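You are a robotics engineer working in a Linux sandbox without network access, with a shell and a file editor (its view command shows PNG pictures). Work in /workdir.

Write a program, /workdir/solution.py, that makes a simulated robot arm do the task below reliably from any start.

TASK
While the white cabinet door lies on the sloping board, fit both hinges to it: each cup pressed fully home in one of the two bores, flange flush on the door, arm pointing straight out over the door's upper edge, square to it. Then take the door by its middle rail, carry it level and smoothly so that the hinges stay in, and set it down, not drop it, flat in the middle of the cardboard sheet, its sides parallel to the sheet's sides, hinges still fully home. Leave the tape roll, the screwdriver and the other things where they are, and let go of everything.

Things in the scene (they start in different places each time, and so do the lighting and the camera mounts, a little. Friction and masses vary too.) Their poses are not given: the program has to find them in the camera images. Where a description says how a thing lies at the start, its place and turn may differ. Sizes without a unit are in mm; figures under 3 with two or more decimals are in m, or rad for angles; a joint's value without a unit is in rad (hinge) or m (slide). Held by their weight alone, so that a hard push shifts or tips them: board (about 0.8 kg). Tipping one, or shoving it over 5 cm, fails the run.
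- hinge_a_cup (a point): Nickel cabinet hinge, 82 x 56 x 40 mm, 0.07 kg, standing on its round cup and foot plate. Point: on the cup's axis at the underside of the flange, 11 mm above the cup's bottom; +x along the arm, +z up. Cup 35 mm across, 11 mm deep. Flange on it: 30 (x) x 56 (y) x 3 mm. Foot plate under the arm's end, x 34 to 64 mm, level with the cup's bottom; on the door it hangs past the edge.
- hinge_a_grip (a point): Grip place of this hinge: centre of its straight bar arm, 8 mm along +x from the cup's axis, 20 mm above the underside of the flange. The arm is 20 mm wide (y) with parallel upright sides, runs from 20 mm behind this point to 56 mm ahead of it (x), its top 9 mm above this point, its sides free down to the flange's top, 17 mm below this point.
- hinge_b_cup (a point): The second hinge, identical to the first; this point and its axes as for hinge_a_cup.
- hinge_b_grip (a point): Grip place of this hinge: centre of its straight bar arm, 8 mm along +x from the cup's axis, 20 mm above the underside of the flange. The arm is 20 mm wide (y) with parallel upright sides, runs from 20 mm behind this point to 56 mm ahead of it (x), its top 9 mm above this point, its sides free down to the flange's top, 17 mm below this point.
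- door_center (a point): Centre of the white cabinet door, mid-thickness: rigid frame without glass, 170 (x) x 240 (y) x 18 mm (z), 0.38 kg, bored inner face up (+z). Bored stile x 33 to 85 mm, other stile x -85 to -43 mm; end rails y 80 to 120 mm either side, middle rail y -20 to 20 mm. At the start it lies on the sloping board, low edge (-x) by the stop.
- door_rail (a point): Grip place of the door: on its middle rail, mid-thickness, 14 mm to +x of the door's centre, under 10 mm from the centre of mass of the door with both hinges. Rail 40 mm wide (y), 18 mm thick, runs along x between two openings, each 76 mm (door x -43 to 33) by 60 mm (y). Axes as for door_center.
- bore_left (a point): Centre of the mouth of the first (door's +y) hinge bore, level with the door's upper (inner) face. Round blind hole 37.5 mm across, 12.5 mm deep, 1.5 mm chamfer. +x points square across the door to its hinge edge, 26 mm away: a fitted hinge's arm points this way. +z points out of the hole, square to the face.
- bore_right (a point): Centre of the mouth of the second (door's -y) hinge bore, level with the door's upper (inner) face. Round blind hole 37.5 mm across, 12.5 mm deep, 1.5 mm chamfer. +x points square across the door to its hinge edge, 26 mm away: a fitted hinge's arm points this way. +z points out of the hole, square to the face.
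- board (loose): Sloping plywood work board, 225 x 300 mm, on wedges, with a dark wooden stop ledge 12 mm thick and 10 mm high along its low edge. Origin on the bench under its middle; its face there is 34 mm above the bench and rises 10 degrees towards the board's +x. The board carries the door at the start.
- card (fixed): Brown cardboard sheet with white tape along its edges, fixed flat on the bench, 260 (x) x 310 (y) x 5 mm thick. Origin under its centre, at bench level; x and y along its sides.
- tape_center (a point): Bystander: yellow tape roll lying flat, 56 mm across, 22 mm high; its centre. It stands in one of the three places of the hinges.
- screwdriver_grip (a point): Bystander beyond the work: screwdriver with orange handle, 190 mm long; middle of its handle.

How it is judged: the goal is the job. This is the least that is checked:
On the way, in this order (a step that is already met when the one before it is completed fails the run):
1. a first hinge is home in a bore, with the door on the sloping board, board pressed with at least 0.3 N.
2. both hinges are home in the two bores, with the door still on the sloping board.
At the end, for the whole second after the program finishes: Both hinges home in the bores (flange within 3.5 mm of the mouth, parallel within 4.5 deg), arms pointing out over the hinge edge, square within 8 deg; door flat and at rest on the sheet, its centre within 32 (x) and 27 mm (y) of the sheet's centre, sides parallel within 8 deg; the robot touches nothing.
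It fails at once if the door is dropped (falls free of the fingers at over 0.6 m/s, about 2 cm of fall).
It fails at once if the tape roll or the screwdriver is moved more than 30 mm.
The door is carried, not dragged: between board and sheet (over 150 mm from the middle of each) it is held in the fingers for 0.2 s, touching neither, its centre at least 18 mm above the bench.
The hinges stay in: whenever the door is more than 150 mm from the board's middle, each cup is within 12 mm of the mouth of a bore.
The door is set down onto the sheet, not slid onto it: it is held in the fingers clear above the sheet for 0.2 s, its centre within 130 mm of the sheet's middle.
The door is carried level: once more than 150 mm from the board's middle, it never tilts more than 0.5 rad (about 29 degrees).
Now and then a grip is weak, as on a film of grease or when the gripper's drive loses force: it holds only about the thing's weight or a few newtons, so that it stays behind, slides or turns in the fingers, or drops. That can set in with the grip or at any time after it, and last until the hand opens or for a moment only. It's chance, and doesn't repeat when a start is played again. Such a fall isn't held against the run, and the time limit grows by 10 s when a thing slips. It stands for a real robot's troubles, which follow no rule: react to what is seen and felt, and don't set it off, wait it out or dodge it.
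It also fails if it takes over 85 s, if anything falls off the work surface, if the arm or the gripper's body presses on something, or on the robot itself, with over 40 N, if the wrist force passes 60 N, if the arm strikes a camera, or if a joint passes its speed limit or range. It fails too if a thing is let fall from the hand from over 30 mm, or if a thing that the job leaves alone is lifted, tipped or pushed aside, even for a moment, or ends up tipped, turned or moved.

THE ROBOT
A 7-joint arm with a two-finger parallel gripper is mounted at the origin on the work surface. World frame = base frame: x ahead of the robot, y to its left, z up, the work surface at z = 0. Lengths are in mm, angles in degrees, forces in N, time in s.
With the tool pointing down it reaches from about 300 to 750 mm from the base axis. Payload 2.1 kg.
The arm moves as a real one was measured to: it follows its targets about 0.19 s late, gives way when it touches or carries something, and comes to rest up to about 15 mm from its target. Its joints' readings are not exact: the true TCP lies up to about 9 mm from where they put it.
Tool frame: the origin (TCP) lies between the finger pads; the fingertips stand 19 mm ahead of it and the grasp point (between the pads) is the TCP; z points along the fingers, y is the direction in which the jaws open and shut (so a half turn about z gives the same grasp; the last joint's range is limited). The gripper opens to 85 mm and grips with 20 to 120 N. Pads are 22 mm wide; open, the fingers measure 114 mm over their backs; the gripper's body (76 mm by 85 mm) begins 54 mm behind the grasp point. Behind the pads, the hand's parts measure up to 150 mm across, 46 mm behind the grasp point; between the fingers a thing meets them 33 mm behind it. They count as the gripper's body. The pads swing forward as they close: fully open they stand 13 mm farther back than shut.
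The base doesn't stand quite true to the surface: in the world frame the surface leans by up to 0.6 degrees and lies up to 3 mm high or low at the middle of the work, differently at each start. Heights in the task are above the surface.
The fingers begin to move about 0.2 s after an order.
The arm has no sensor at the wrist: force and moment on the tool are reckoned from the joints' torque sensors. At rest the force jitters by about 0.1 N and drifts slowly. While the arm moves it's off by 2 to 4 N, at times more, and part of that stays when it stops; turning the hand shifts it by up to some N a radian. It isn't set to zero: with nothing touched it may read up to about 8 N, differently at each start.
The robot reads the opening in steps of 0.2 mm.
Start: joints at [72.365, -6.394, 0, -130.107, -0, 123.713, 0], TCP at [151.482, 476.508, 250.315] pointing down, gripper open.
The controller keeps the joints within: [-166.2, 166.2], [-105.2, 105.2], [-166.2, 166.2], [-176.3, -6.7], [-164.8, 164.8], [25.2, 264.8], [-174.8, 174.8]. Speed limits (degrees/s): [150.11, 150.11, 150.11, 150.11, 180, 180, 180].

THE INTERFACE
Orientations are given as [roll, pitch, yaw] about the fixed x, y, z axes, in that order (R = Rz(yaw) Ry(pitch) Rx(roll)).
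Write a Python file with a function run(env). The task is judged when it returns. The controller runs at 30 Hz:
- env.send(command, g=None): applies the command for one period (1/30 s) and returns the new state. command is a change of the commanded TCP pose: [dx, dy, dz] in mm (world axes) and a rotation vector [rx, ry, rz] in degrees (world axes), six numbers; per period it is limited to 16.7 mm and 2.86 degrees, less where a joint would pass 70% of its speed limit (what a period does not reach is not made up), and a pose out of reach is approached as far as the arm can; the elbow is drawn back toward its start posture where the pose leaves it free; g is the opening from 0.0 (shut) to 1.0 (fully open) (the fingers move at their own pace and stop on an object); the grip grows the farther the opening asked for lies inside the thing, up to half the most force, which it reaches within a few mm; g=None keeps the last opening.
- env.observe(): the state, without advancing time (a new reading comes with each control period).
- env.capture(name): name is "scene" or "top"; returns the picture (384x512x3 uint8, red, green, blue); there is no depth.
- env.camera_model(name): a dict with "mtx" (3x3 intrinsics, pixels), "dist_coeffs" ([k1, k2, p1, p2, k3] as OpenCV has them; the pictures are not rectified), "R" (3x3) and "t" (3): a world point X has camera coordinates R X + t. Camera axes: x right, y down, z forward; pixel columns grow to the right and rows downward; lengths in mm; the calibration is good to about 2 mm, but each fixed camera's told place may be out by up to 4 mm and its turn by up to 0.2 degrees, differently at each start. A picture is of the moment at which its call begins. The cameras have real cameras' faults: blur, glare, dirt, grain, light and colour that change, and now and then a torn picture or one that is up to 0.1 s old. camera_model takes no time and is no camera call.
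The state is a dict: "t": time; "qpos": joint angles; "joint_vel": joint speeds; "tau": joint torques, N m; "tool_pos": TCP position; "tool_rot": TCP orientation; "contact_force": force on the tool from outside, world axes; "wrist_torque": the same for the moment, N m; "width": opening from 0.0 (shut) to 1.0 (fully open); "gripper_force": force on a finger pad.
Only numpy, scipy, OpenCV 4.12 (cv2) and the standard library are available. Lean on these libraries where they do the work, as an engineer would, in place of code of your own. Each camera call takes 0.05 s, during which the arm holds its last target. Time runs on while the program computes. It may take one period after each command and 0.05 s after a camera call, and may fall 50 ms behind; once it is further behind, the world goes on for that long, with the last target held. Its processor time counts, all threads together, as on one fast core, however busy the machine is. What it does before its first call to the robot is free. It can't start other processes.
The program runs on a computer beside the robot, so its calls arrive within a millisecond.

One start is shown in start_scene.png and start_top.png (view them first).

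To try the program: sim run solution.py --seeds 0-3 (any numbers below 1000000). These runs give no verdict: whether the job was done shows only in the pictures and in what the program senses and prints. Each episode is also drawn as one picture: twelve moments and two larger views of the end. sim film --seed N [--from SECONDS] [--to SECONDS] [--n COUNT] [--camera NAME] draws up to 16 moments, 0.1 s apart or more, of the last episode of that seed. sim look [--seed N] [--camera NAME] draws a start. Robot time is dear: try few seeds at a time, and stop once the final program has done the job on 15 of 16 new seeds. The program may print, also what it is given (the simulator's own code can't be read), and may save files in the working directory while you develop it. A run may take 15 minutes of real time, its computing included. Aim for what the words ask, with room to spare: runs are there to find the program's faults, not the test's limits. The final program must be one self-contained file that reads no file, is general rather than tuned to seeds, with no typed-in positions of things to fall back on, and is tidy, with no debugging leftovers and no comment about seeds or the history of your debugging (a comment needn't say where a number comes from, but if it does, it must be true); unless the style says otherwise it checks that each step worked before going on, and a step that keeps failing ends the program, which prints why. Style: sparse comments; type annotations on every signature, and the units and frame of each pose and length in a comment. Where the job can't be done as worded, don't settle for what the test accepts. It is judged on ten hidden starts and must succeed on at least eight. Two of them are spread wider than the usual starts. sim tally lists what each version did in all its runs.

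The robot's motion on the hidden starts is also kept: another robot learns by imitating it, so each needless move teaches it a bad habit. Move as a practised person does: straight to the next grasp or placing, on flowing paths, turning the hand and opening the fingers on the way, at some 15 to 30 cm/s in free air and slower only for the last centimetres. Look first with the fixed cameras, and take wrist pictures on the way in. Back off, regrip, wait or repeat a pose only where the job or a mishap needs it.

View /workdir/start_scene.png

View /workdir/start_top.png

```bash
cd /workdir; ls -la; sim --help; sim run --help; sim look --help; sim film --help; nproc; python -V; python -c "import scipy, numpy; print(scipy.__version__, numpy.__version__)"
```

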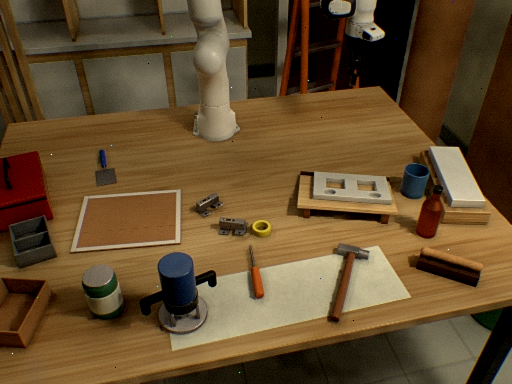

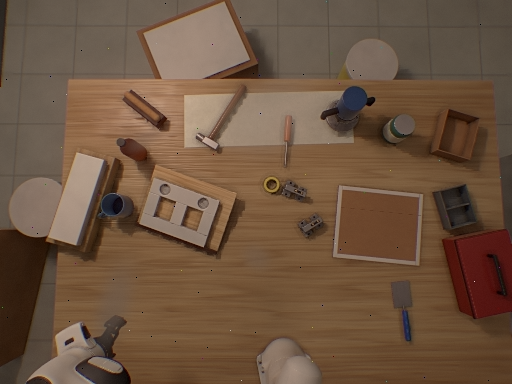

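```text
total 556
drwxr-xr-x  3 agent agent   4096 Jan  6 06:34 .
drwxr-xr-x 23 root  root    4096 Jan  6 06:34 ..
drwxr-xr-x  2 agent agent   4096 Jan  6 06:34 pics
-rw-r--r--  1 agent agent 317701 Jan  1  1970 start_scene.png
-rw-r--r--  1 agent agent 234397 Jan  1  1970 start_top.png
usage: sim [-h] {run,look,film,tally} ...

positional arguments:
  {run,look,film,tally}

options:
  -h, --help            show this help message and exit
usage: sim run [-h] [--seeds SEEDS] [--film] program

positional arguments:
  program

options:
  -h, --help     show this help message and exit
  --seeds SEEDS
  --film
usage: sim look [-h] [--seed SEED] [--camera CAMERA]

options:
  -h, --help       show this help message and exit
  --seed SEED
  --camera CAMERA
usage: sim film [-h] [--seed SEED] [--from START] [--to STOP] [--n N]
                [--camera CAMERA]

options:
  -h, --help       show this help message and exit
  --seed SEED
  --from START
  --to STOP
  --n N
  --camera CAMERA
4
Python 3.13.15
1.16.1 2.3.5
```

```bash
cd /workdir; ls pics; mkdir -p dev; cat > dev/probe.py <<'E'
import numpy as np, cv2, pickle, os, time
def run(env):
    s=env.observe(); print(s)
    d={}
    for n in ("scene","top"):
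        m=env.camera_model(n); print(n,m)
        d[n]=(m,[env.capture(n) for _ in range(5)])
    print(env.observe()['t'], os.getcwd())
    k=len([f for f in os.listdir('/workdir/dev') if f.startswith('cap')])
    pickle.dump(d,open(f'/workdir/dev/cap{k}.pkl','wb'))
E
sim run dev/probe.py --seeds 0; ls -la . dev pics; sim look --seed 1; sim look --seed 1 --camera top
```

```text
seed 0: ran (1.8 s)
  peaks (forces smoothed over 0.04 s; joint_speed as a share of its limit): {'wrist_N': 0.04, 'joint_speed': 0.0}
  printed:
    {'t': 0.0, 'qpos': array([ 7.23640456e+01, -6.12221840e+00,  9.87463208e-04, -1.30078528e+02,
           -6.62779261e-06,  1.23694760e+02,  9.77013818e-04]), 'joint_vel': array([-0.20271619, -0.07632003, -0.18435578,  0.00777131,  0.0826076 ,
            0.32227701,  0.00277913]), 'tau': array([  0.98503173, -30.26342403,   0.85417017,  24.06940117,
             1.06577934,   1.89217891,  -0.15706553]), 'tool_pos': array([151.39399225, 476.24496244, 248.14085838]), 'tool_rot': array([179.99988473,   0.2615491 ,  72.36405362]), 'contact_force': array([ 2.91607179,  3.5834223 , -5.87329393]), 'wrist_torque': array([ 0.45607911, -0.74440385, -0.23048405]), 'gripper_force': 0.0, 'width': 1.0004683840749415}
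    scene {'mtx': array([[482.77333333,   0.        , 269.9       ],
           [  0.        , 482.77333333, 203.55333333],
           [  0.        ,   0.        ,   1.        ]]), 'dist_coeffs': array([-0.0103,  0.    ,  0.    ,  0.    ,  0.    ]), 'R': array([[ 0.25291578,  0.96744271,  0.0093922 ],
           [ 0.6324747 , -0.15798429, -0.75829857],
           [-0.7321266 ,  0.197726  , -0.65183975]]), 't': array([-210.73686392, -301.25648122, 1871.6913534 ])}
    top {'mtx': array([[345.12      ,   0.        , 263.21733333],
           [  0.        , 344.74666667, 191.98      ],
           [  0.        ,   0.        ,   1.        ]]), 'dist_coeffs': array([-5.457e-02,  6.415e-02,  2.800e-04, -1.000e-05, -2.073e-02]), 'R': array([[-0.00590741, -0.99997651, -0.00347547],
           [-0.99122202,  0.00631466, -0.13205695],
           [ 0.13207579,  0.00266485, -0.99123604]]), 't': array([  55.87908953,  583.56252002, 1131.38585598])}
    0.5 /workdir
1 run
.:
total 560
drwxr-xr-x  4 agent agent   4096 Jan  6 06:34 .
drwxr-xr-x 23 root  root    4096 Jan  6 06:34 ..
drwxr-xr-x  2 agent agent   4096 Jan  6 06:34 dev
drwxr-xr-x  2 agent agent   4096 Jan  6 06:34 pics
-rw-r--r--  1 agent agent 317701 Jan  1  1970 start_scene.png
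-rw-r--r--  1 agent agent 234397 Jan  1  1970 start_top.png

dev:
total 5776
drwxr-xr-x 2 agent agent    4096 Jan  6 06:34 .
drwxr-xr-x 4 agent agent    4096 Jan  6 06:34 ..
-rw-r--r-- 1 agent agent 5899612 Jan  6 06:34 cap0.pkl
-rw-r--r-- 1 agent agent     393 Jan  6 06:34 probe.py

pics:
total 8
drwxr-xr-x 2 agent agent 4096 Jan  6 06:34 .
drwxr-xr-x 4 agent agent 4096 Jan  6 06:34 ..
picture: /workdir/pics/look_1.png
picture: /workdir/pics/look_2.png
```

```bash
cd /workdir; cat > dev/v.py <<'E'
import pickle,cv2,numpy as np
d=pickle.load(open('dev/cap0.pkl','rb'))
a=d['top'][1]; b=d['scene'][1]
def up(i,x0,x1,y0,y1,s): return cv2.resize(i[y0:y1,x0:x1],None,fx=s,fy=s,interpolation=cv2.INTER_CUBIC)[...,::-1]
cv2.imwrite('dev/a.png',np.vstack([up(a[0],120,440,140,280,5),up(np.median(a,0).astype('u1'),120,440,140,280,5)]))
cv2.imwrite('dev/b.png',np.vstack([up(b[0],60,420,150,270,4),up(np.median(b,0).astype('u1'),60,420,150,270,4)]))
E
python dev/v.py; python -c "
import cv2;print(cv2.imread('pics/look_1.png').shape)"
```

View /workdir/dev/a.png

View /workdir/dev/b.png

View /workdir/pics/look_1.png

View /workdir/pics/look_2.png

```text
(384, 512, 3)
```

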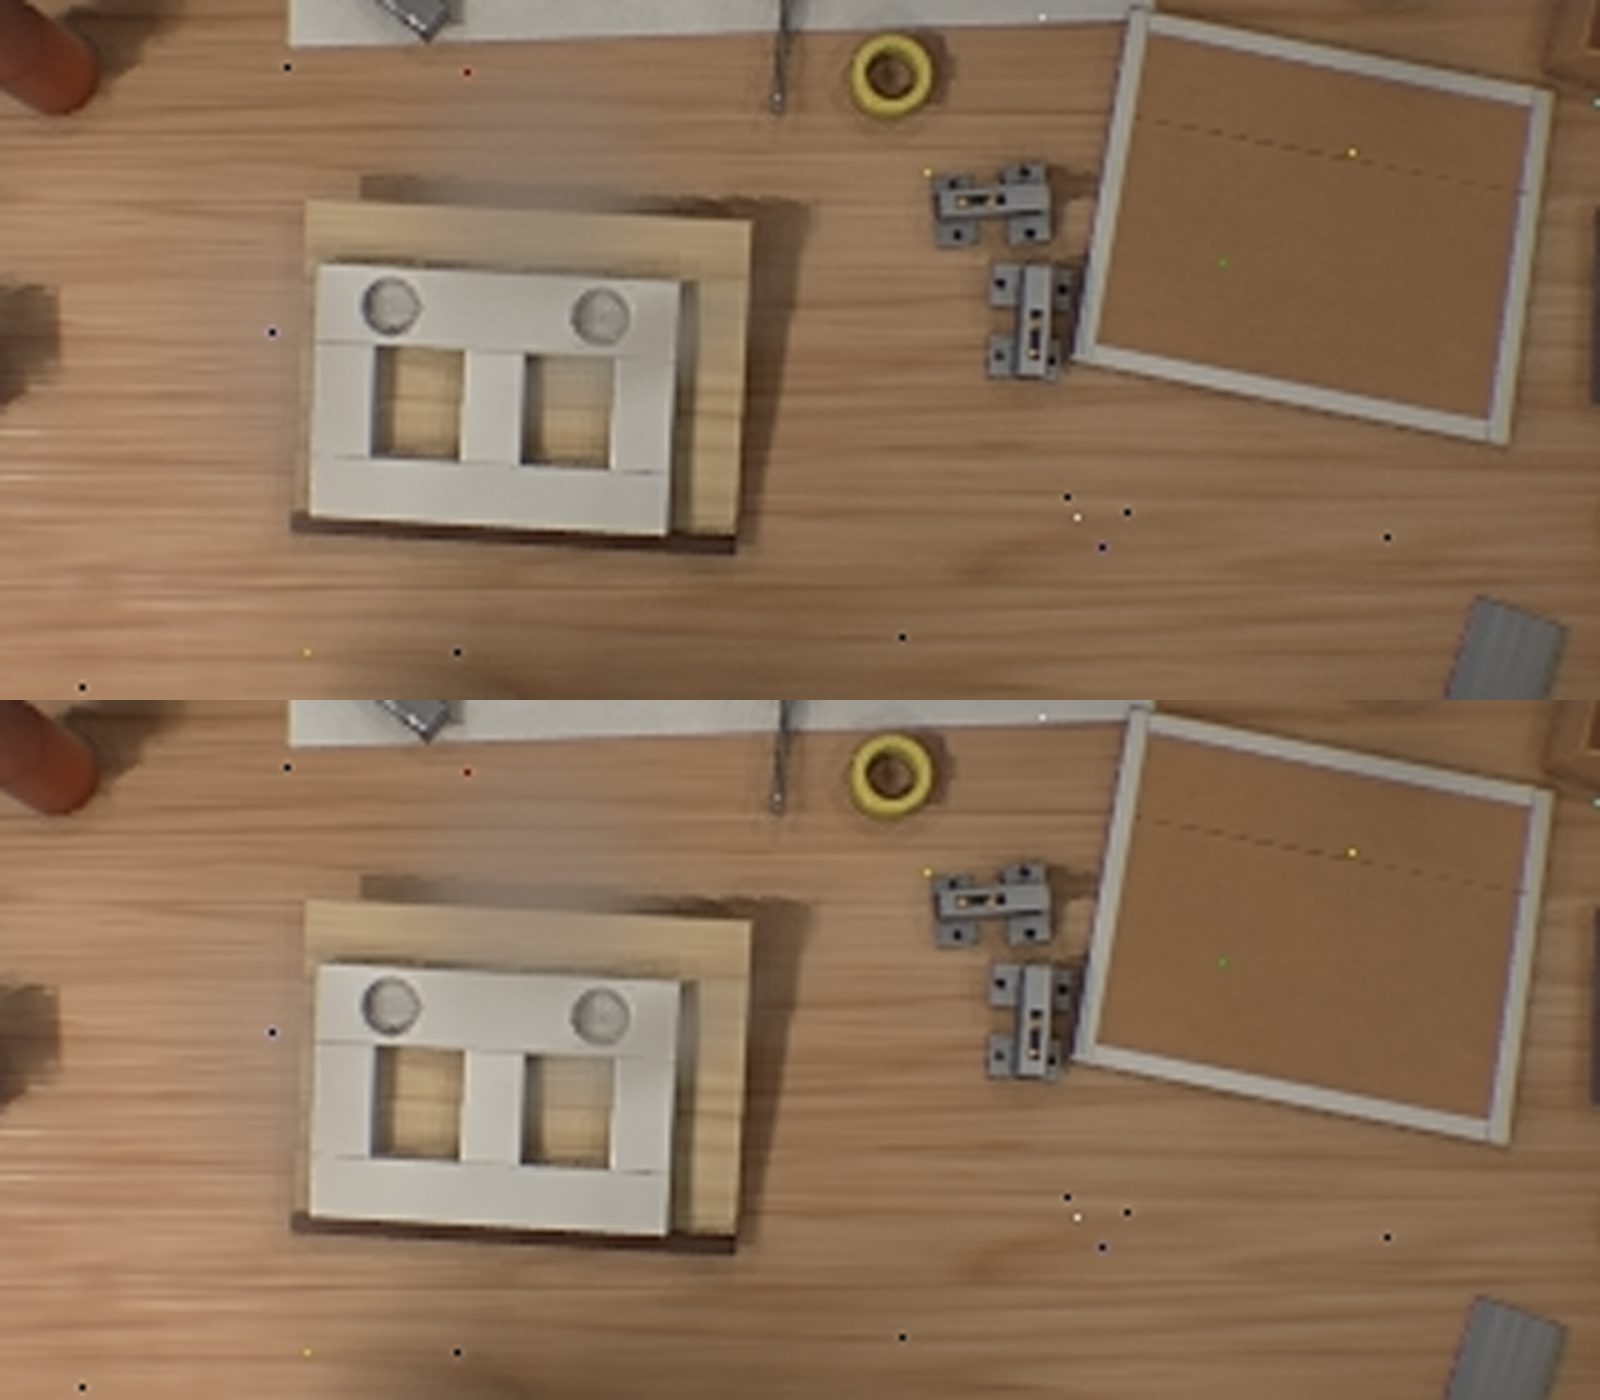

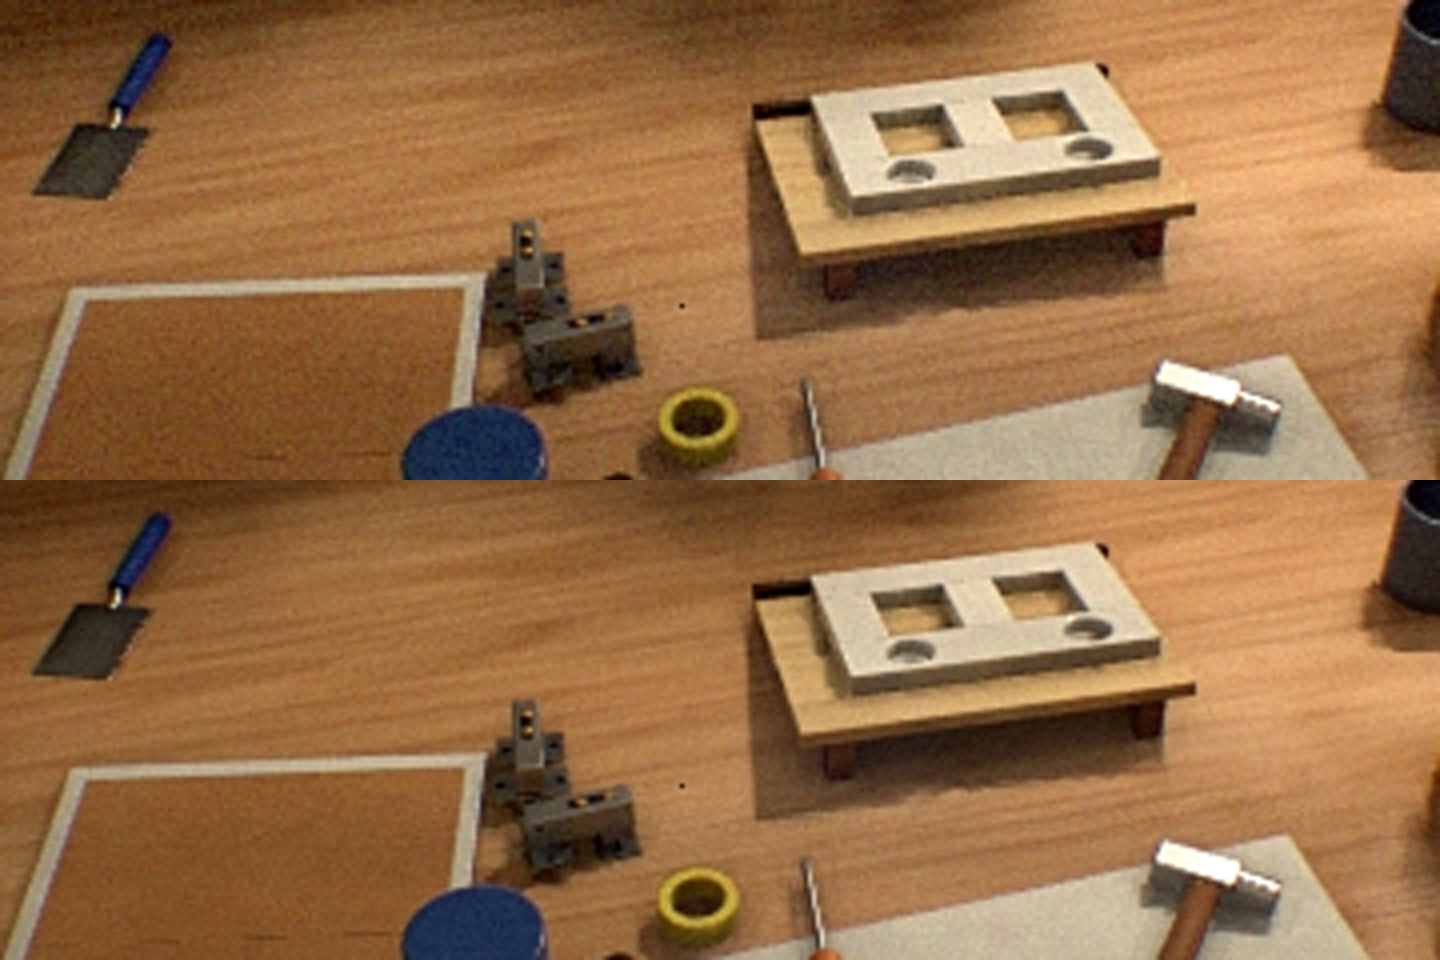

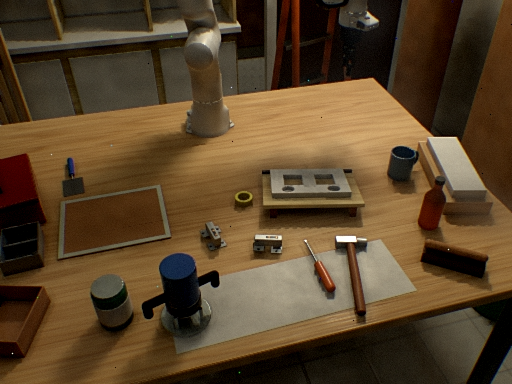

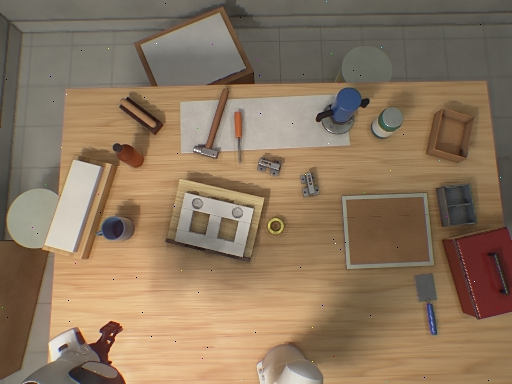

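```bash
cd /workdir; cat > dev/probe.py <<'E'
import numpy as np, cv2, pickle, os, time
def run(env):
    d={}
    for n in ("scene","top"):
        d[n]=(env.camera_model(n),[env.capture(n) for _ in range(3)])
    k=len([f for f in os.listdir('/workdir/dev') if f.startswith('cap')])
    print(k)
    pickle.dump(d,open(f'/workdir/dev/cap{k}.pkl','wb'))
E
for s in $(seq 1 19); do sim run dev/probe.py --seeds $s | tr '\n' ' '; echo; done; cat > dev/v.py <<'E'
import pickle,cv2,numpy as np
for n,(x0,x1,y0,y1) in (('top',(90,470,110,310)),('scene',(40,420,130,330))):
    ims=[]
    for k in range(20):
        d=pickle.load(open(f'dev/cap{k}.pkl','rb'))
        m=d[n][0]; print(n,k,(-m['R'].T@m['t']).round(),m['mtx'][0,0])
        ims.append(np.median(d[n][1],0).astype('u1')[y0:y1,x0:x1,::-1])
    cv2.imwrite(f'dev/{n}.png',cv2.resize(np.vstack([np.hstack(ims[i:i+4]) for i in range(0,20,4)]),None,fx=1.3,fy=1.3,interpolation=cv2.INTER_CUBIC))
E
python dev/v.py
```

View /workdir/dev/top.png

View /workdir/dev/scene.png

```text
seed 1: ran (1.6 s)   peaks (forces smoothed over 0.04 s; joint_speed as a share of its limit): {'wrist_N': 0.03, 'joint_speed': 0.0}   printed:     1 1 run 
seed 2: ran (1.6 s)   peaks (forces smoothed over 0.04 s; joint_speed as a share of its limit): {'wrist_N': 0.05, 'joint_speed': 0.0}   printed:     2 1 run 
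seed 3: ran (1.6 s)   peaks (forces smoothed over 0.04 s; joint_speed as a share of its limit): {'wrist_N': 0.07, 'joint_speed': 0.0}   printed:     3 1 run 
seed 4: ran (1.6 s)   peaks (forces smoothed over 0.04 s; joint_speed as a share of its limit): {'wrist_N': 0.03, 'joint_speed': 0.0}   printed:     4 1 run 
seed 5: ran (1.6 s)   peaks (forces smoothed over 0.04 s; joint_speed as a share of its limit): {'wrist_N': 0.04, 'joint_speed': 0.0}   printed:     5 1 run 
seed 6: ran (1.6 s)   peaks (forces smoothed over 0.04 s; joint_speed as a share of its limit): {'wrist_N': 0.04, 'joint_speed': 0.0}   printed:     6 1 run 
seed 7: ran (1.6 s)   peaks (forces smoothed over 0.04 s; joint_speed as a share of its limit): {'wrist_N': 0.05, 'joint_speed': 0.0}   printed:     7 1 run 
seed 8: ran (1.6 s)   peaks (forces smoothed over 0.04 s; joint_speed as a share of its limit): {'wrist_N': 0.04, 'joint_speed': 0.0}   printed:     8 1 run 
seed 9: ran (1.6 s)   peaks (forces smoothed over 0.04 s; joint_speed as a share of its limit): {'wrist_N': 0.03, 'joint_speed': 0.0}   printed:     9 1 run 
seed 10: ran (1.6 s)   peaks (forces smoothed over 0.04 s; joint_speed as a share of its limit): {'wrist_N': 0.05, 'joint_speed': 0.0}   printed:     10 1 run 
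seed 11: ran (1.6 s)   peaks (forces smoothed over 0.04 s; joint_speed as a share of its limit): {'wrist_N': 0.06, 'joint_speed': 0.0}   printed:     11 1 run 
seed 12: ran (1.6 s)   peaks (forces smoothed over 0.04 s; joint_speed as a share of its limit): {'wrist_N': 0.06, 'joint_speed': 0.0}   printed:     12 1 run 
seed 13: ran (1.6 s)   peaks (forces smoothed over 0.04 s; joint_speed as a share of its limit): {'wrist_N': 0.03, 'joint_speed': 0.0}   printed:     13 1 run 
seed 14: ran (1.6 s)   peaks (forces smoothed over 0.04 s; joint_speed as a share of its limit): {'wrist_N': 0.06, 'joint_speed': 0.0}   printed:     14 1 run 
seed 15: ran (1.6 s)   peaks (forces smoothed over 0.04 s; joint_speed as a share of its limit): {'wrist_N': 0.04, 'joint_speed': 0.0}   printed:     15 1 run 
seed 16: ran (1.6 s)   peaks (forces smoothed over 0.04 s; joint_speed as a share of its limit): {'wrist_N': 0.04, 'joint_speed': 0.0}   printed:     16 1 run 
seed 17: ran (1.6 s)   peaks (forces smoothed over 0.04 s; joint_speed as a share of its limit): {'wrist_N': 0.05, 'joint_speed': 0.0}   printed:     17 1 run 
seed 18: ran (1.6 s)   peaks (forces smoothed over 0.04 s; joint_speed as a share of its limit): {'wrist_N': 0.07, 'joint_speed': 0.0}   printed:     18 1 run 
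seed 19: ran (1.6 s)   peaks (forces smoothed over 0.04 s; joint_speed as a share of its limit): {'wrist_N': 0.06, 'joint_speed': 0.0}   printed:     19 1 run 
top 0 [ 429.   49. 1199.] 345.12
top 1 [ 424.   66. 1220.] 345.12
top 2 [ 422.   75. 1221.] 345.12
top 3 [ 425.   63. 1219.] 345.12
top 4 [ 422.   55. 1227.] 345.12
top 5 [ 423.   68. 1209.] 345.12
top 6 [ 460.   50. 1214.] 345.12
top 7 [ 406.   48. 1203.] 345.12
top 8 [ 449.   77. 1213.] 345.12
top 9 [ 430.   69. 1223.] 345.12
top 10 [ 458.   53. 1231.] 345.12
top 11 [ 416.   62. 1225.] 345.12
top 12 [ 426.   78. 1212.] 345.12
top 13 [ 454.   59. 1225.] 345.12
top 14 [ 439.   69. 1215.] 345.12
top 15 [ 417.   61. 1220.] 345.12
top 16 [ 427.   49. 1223.] 345.12
top 17 [ 450.   68. 1209.] 345.12
top 18 [ 423.   47. 1224.] 345.12
top 19 [ 439.   51. 1217.] 345.12
scene 0 [1614. -214.  994.] 482.77333333333337
scene 1 [1624. -230.  948.] 482.77333333333337
scene 2 [1632. -211.  980.] 482.77333333333337
scene 3 [1623. -222.  989.] 482.77333333333337
scene 4 [1636. -192.  977.] 482.77333333333337
scene 5 [1620. -230.  976.] 482.77333333333337
scene 6 [1622. -217.  980.] 482.77333333333337
scene 7 [1604. -235.  959.] 482.77333333333337
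scene 8 [1649. -209.  951.] 482.77333333333337
scene 9 [1629. -199.  959.] 482.77333333333337
scene 10 [1624. -209.  971.] 482.77333333333337
scene 11 [1605. -189.  981.] 482.77333333333337
scene 12 [1614. -199. 1000.] 482.77333333333337
scene 13 [1645. -211.  976.] 482.77333333333337
scene 14 [1629. -216.  979.] 482.77333333333337
scene 15 [1615. -241.  963.] 482.77333333333337
scene 16 [1639. -209.  970.] 482.77333333333337
scene 17 [1624. -233.  980.] 482.77333333333337
scene 18 [1618. -207.  971.] 482.77333333333337
scene 19 [1638. -221.  974.] 482.77333333333337
```

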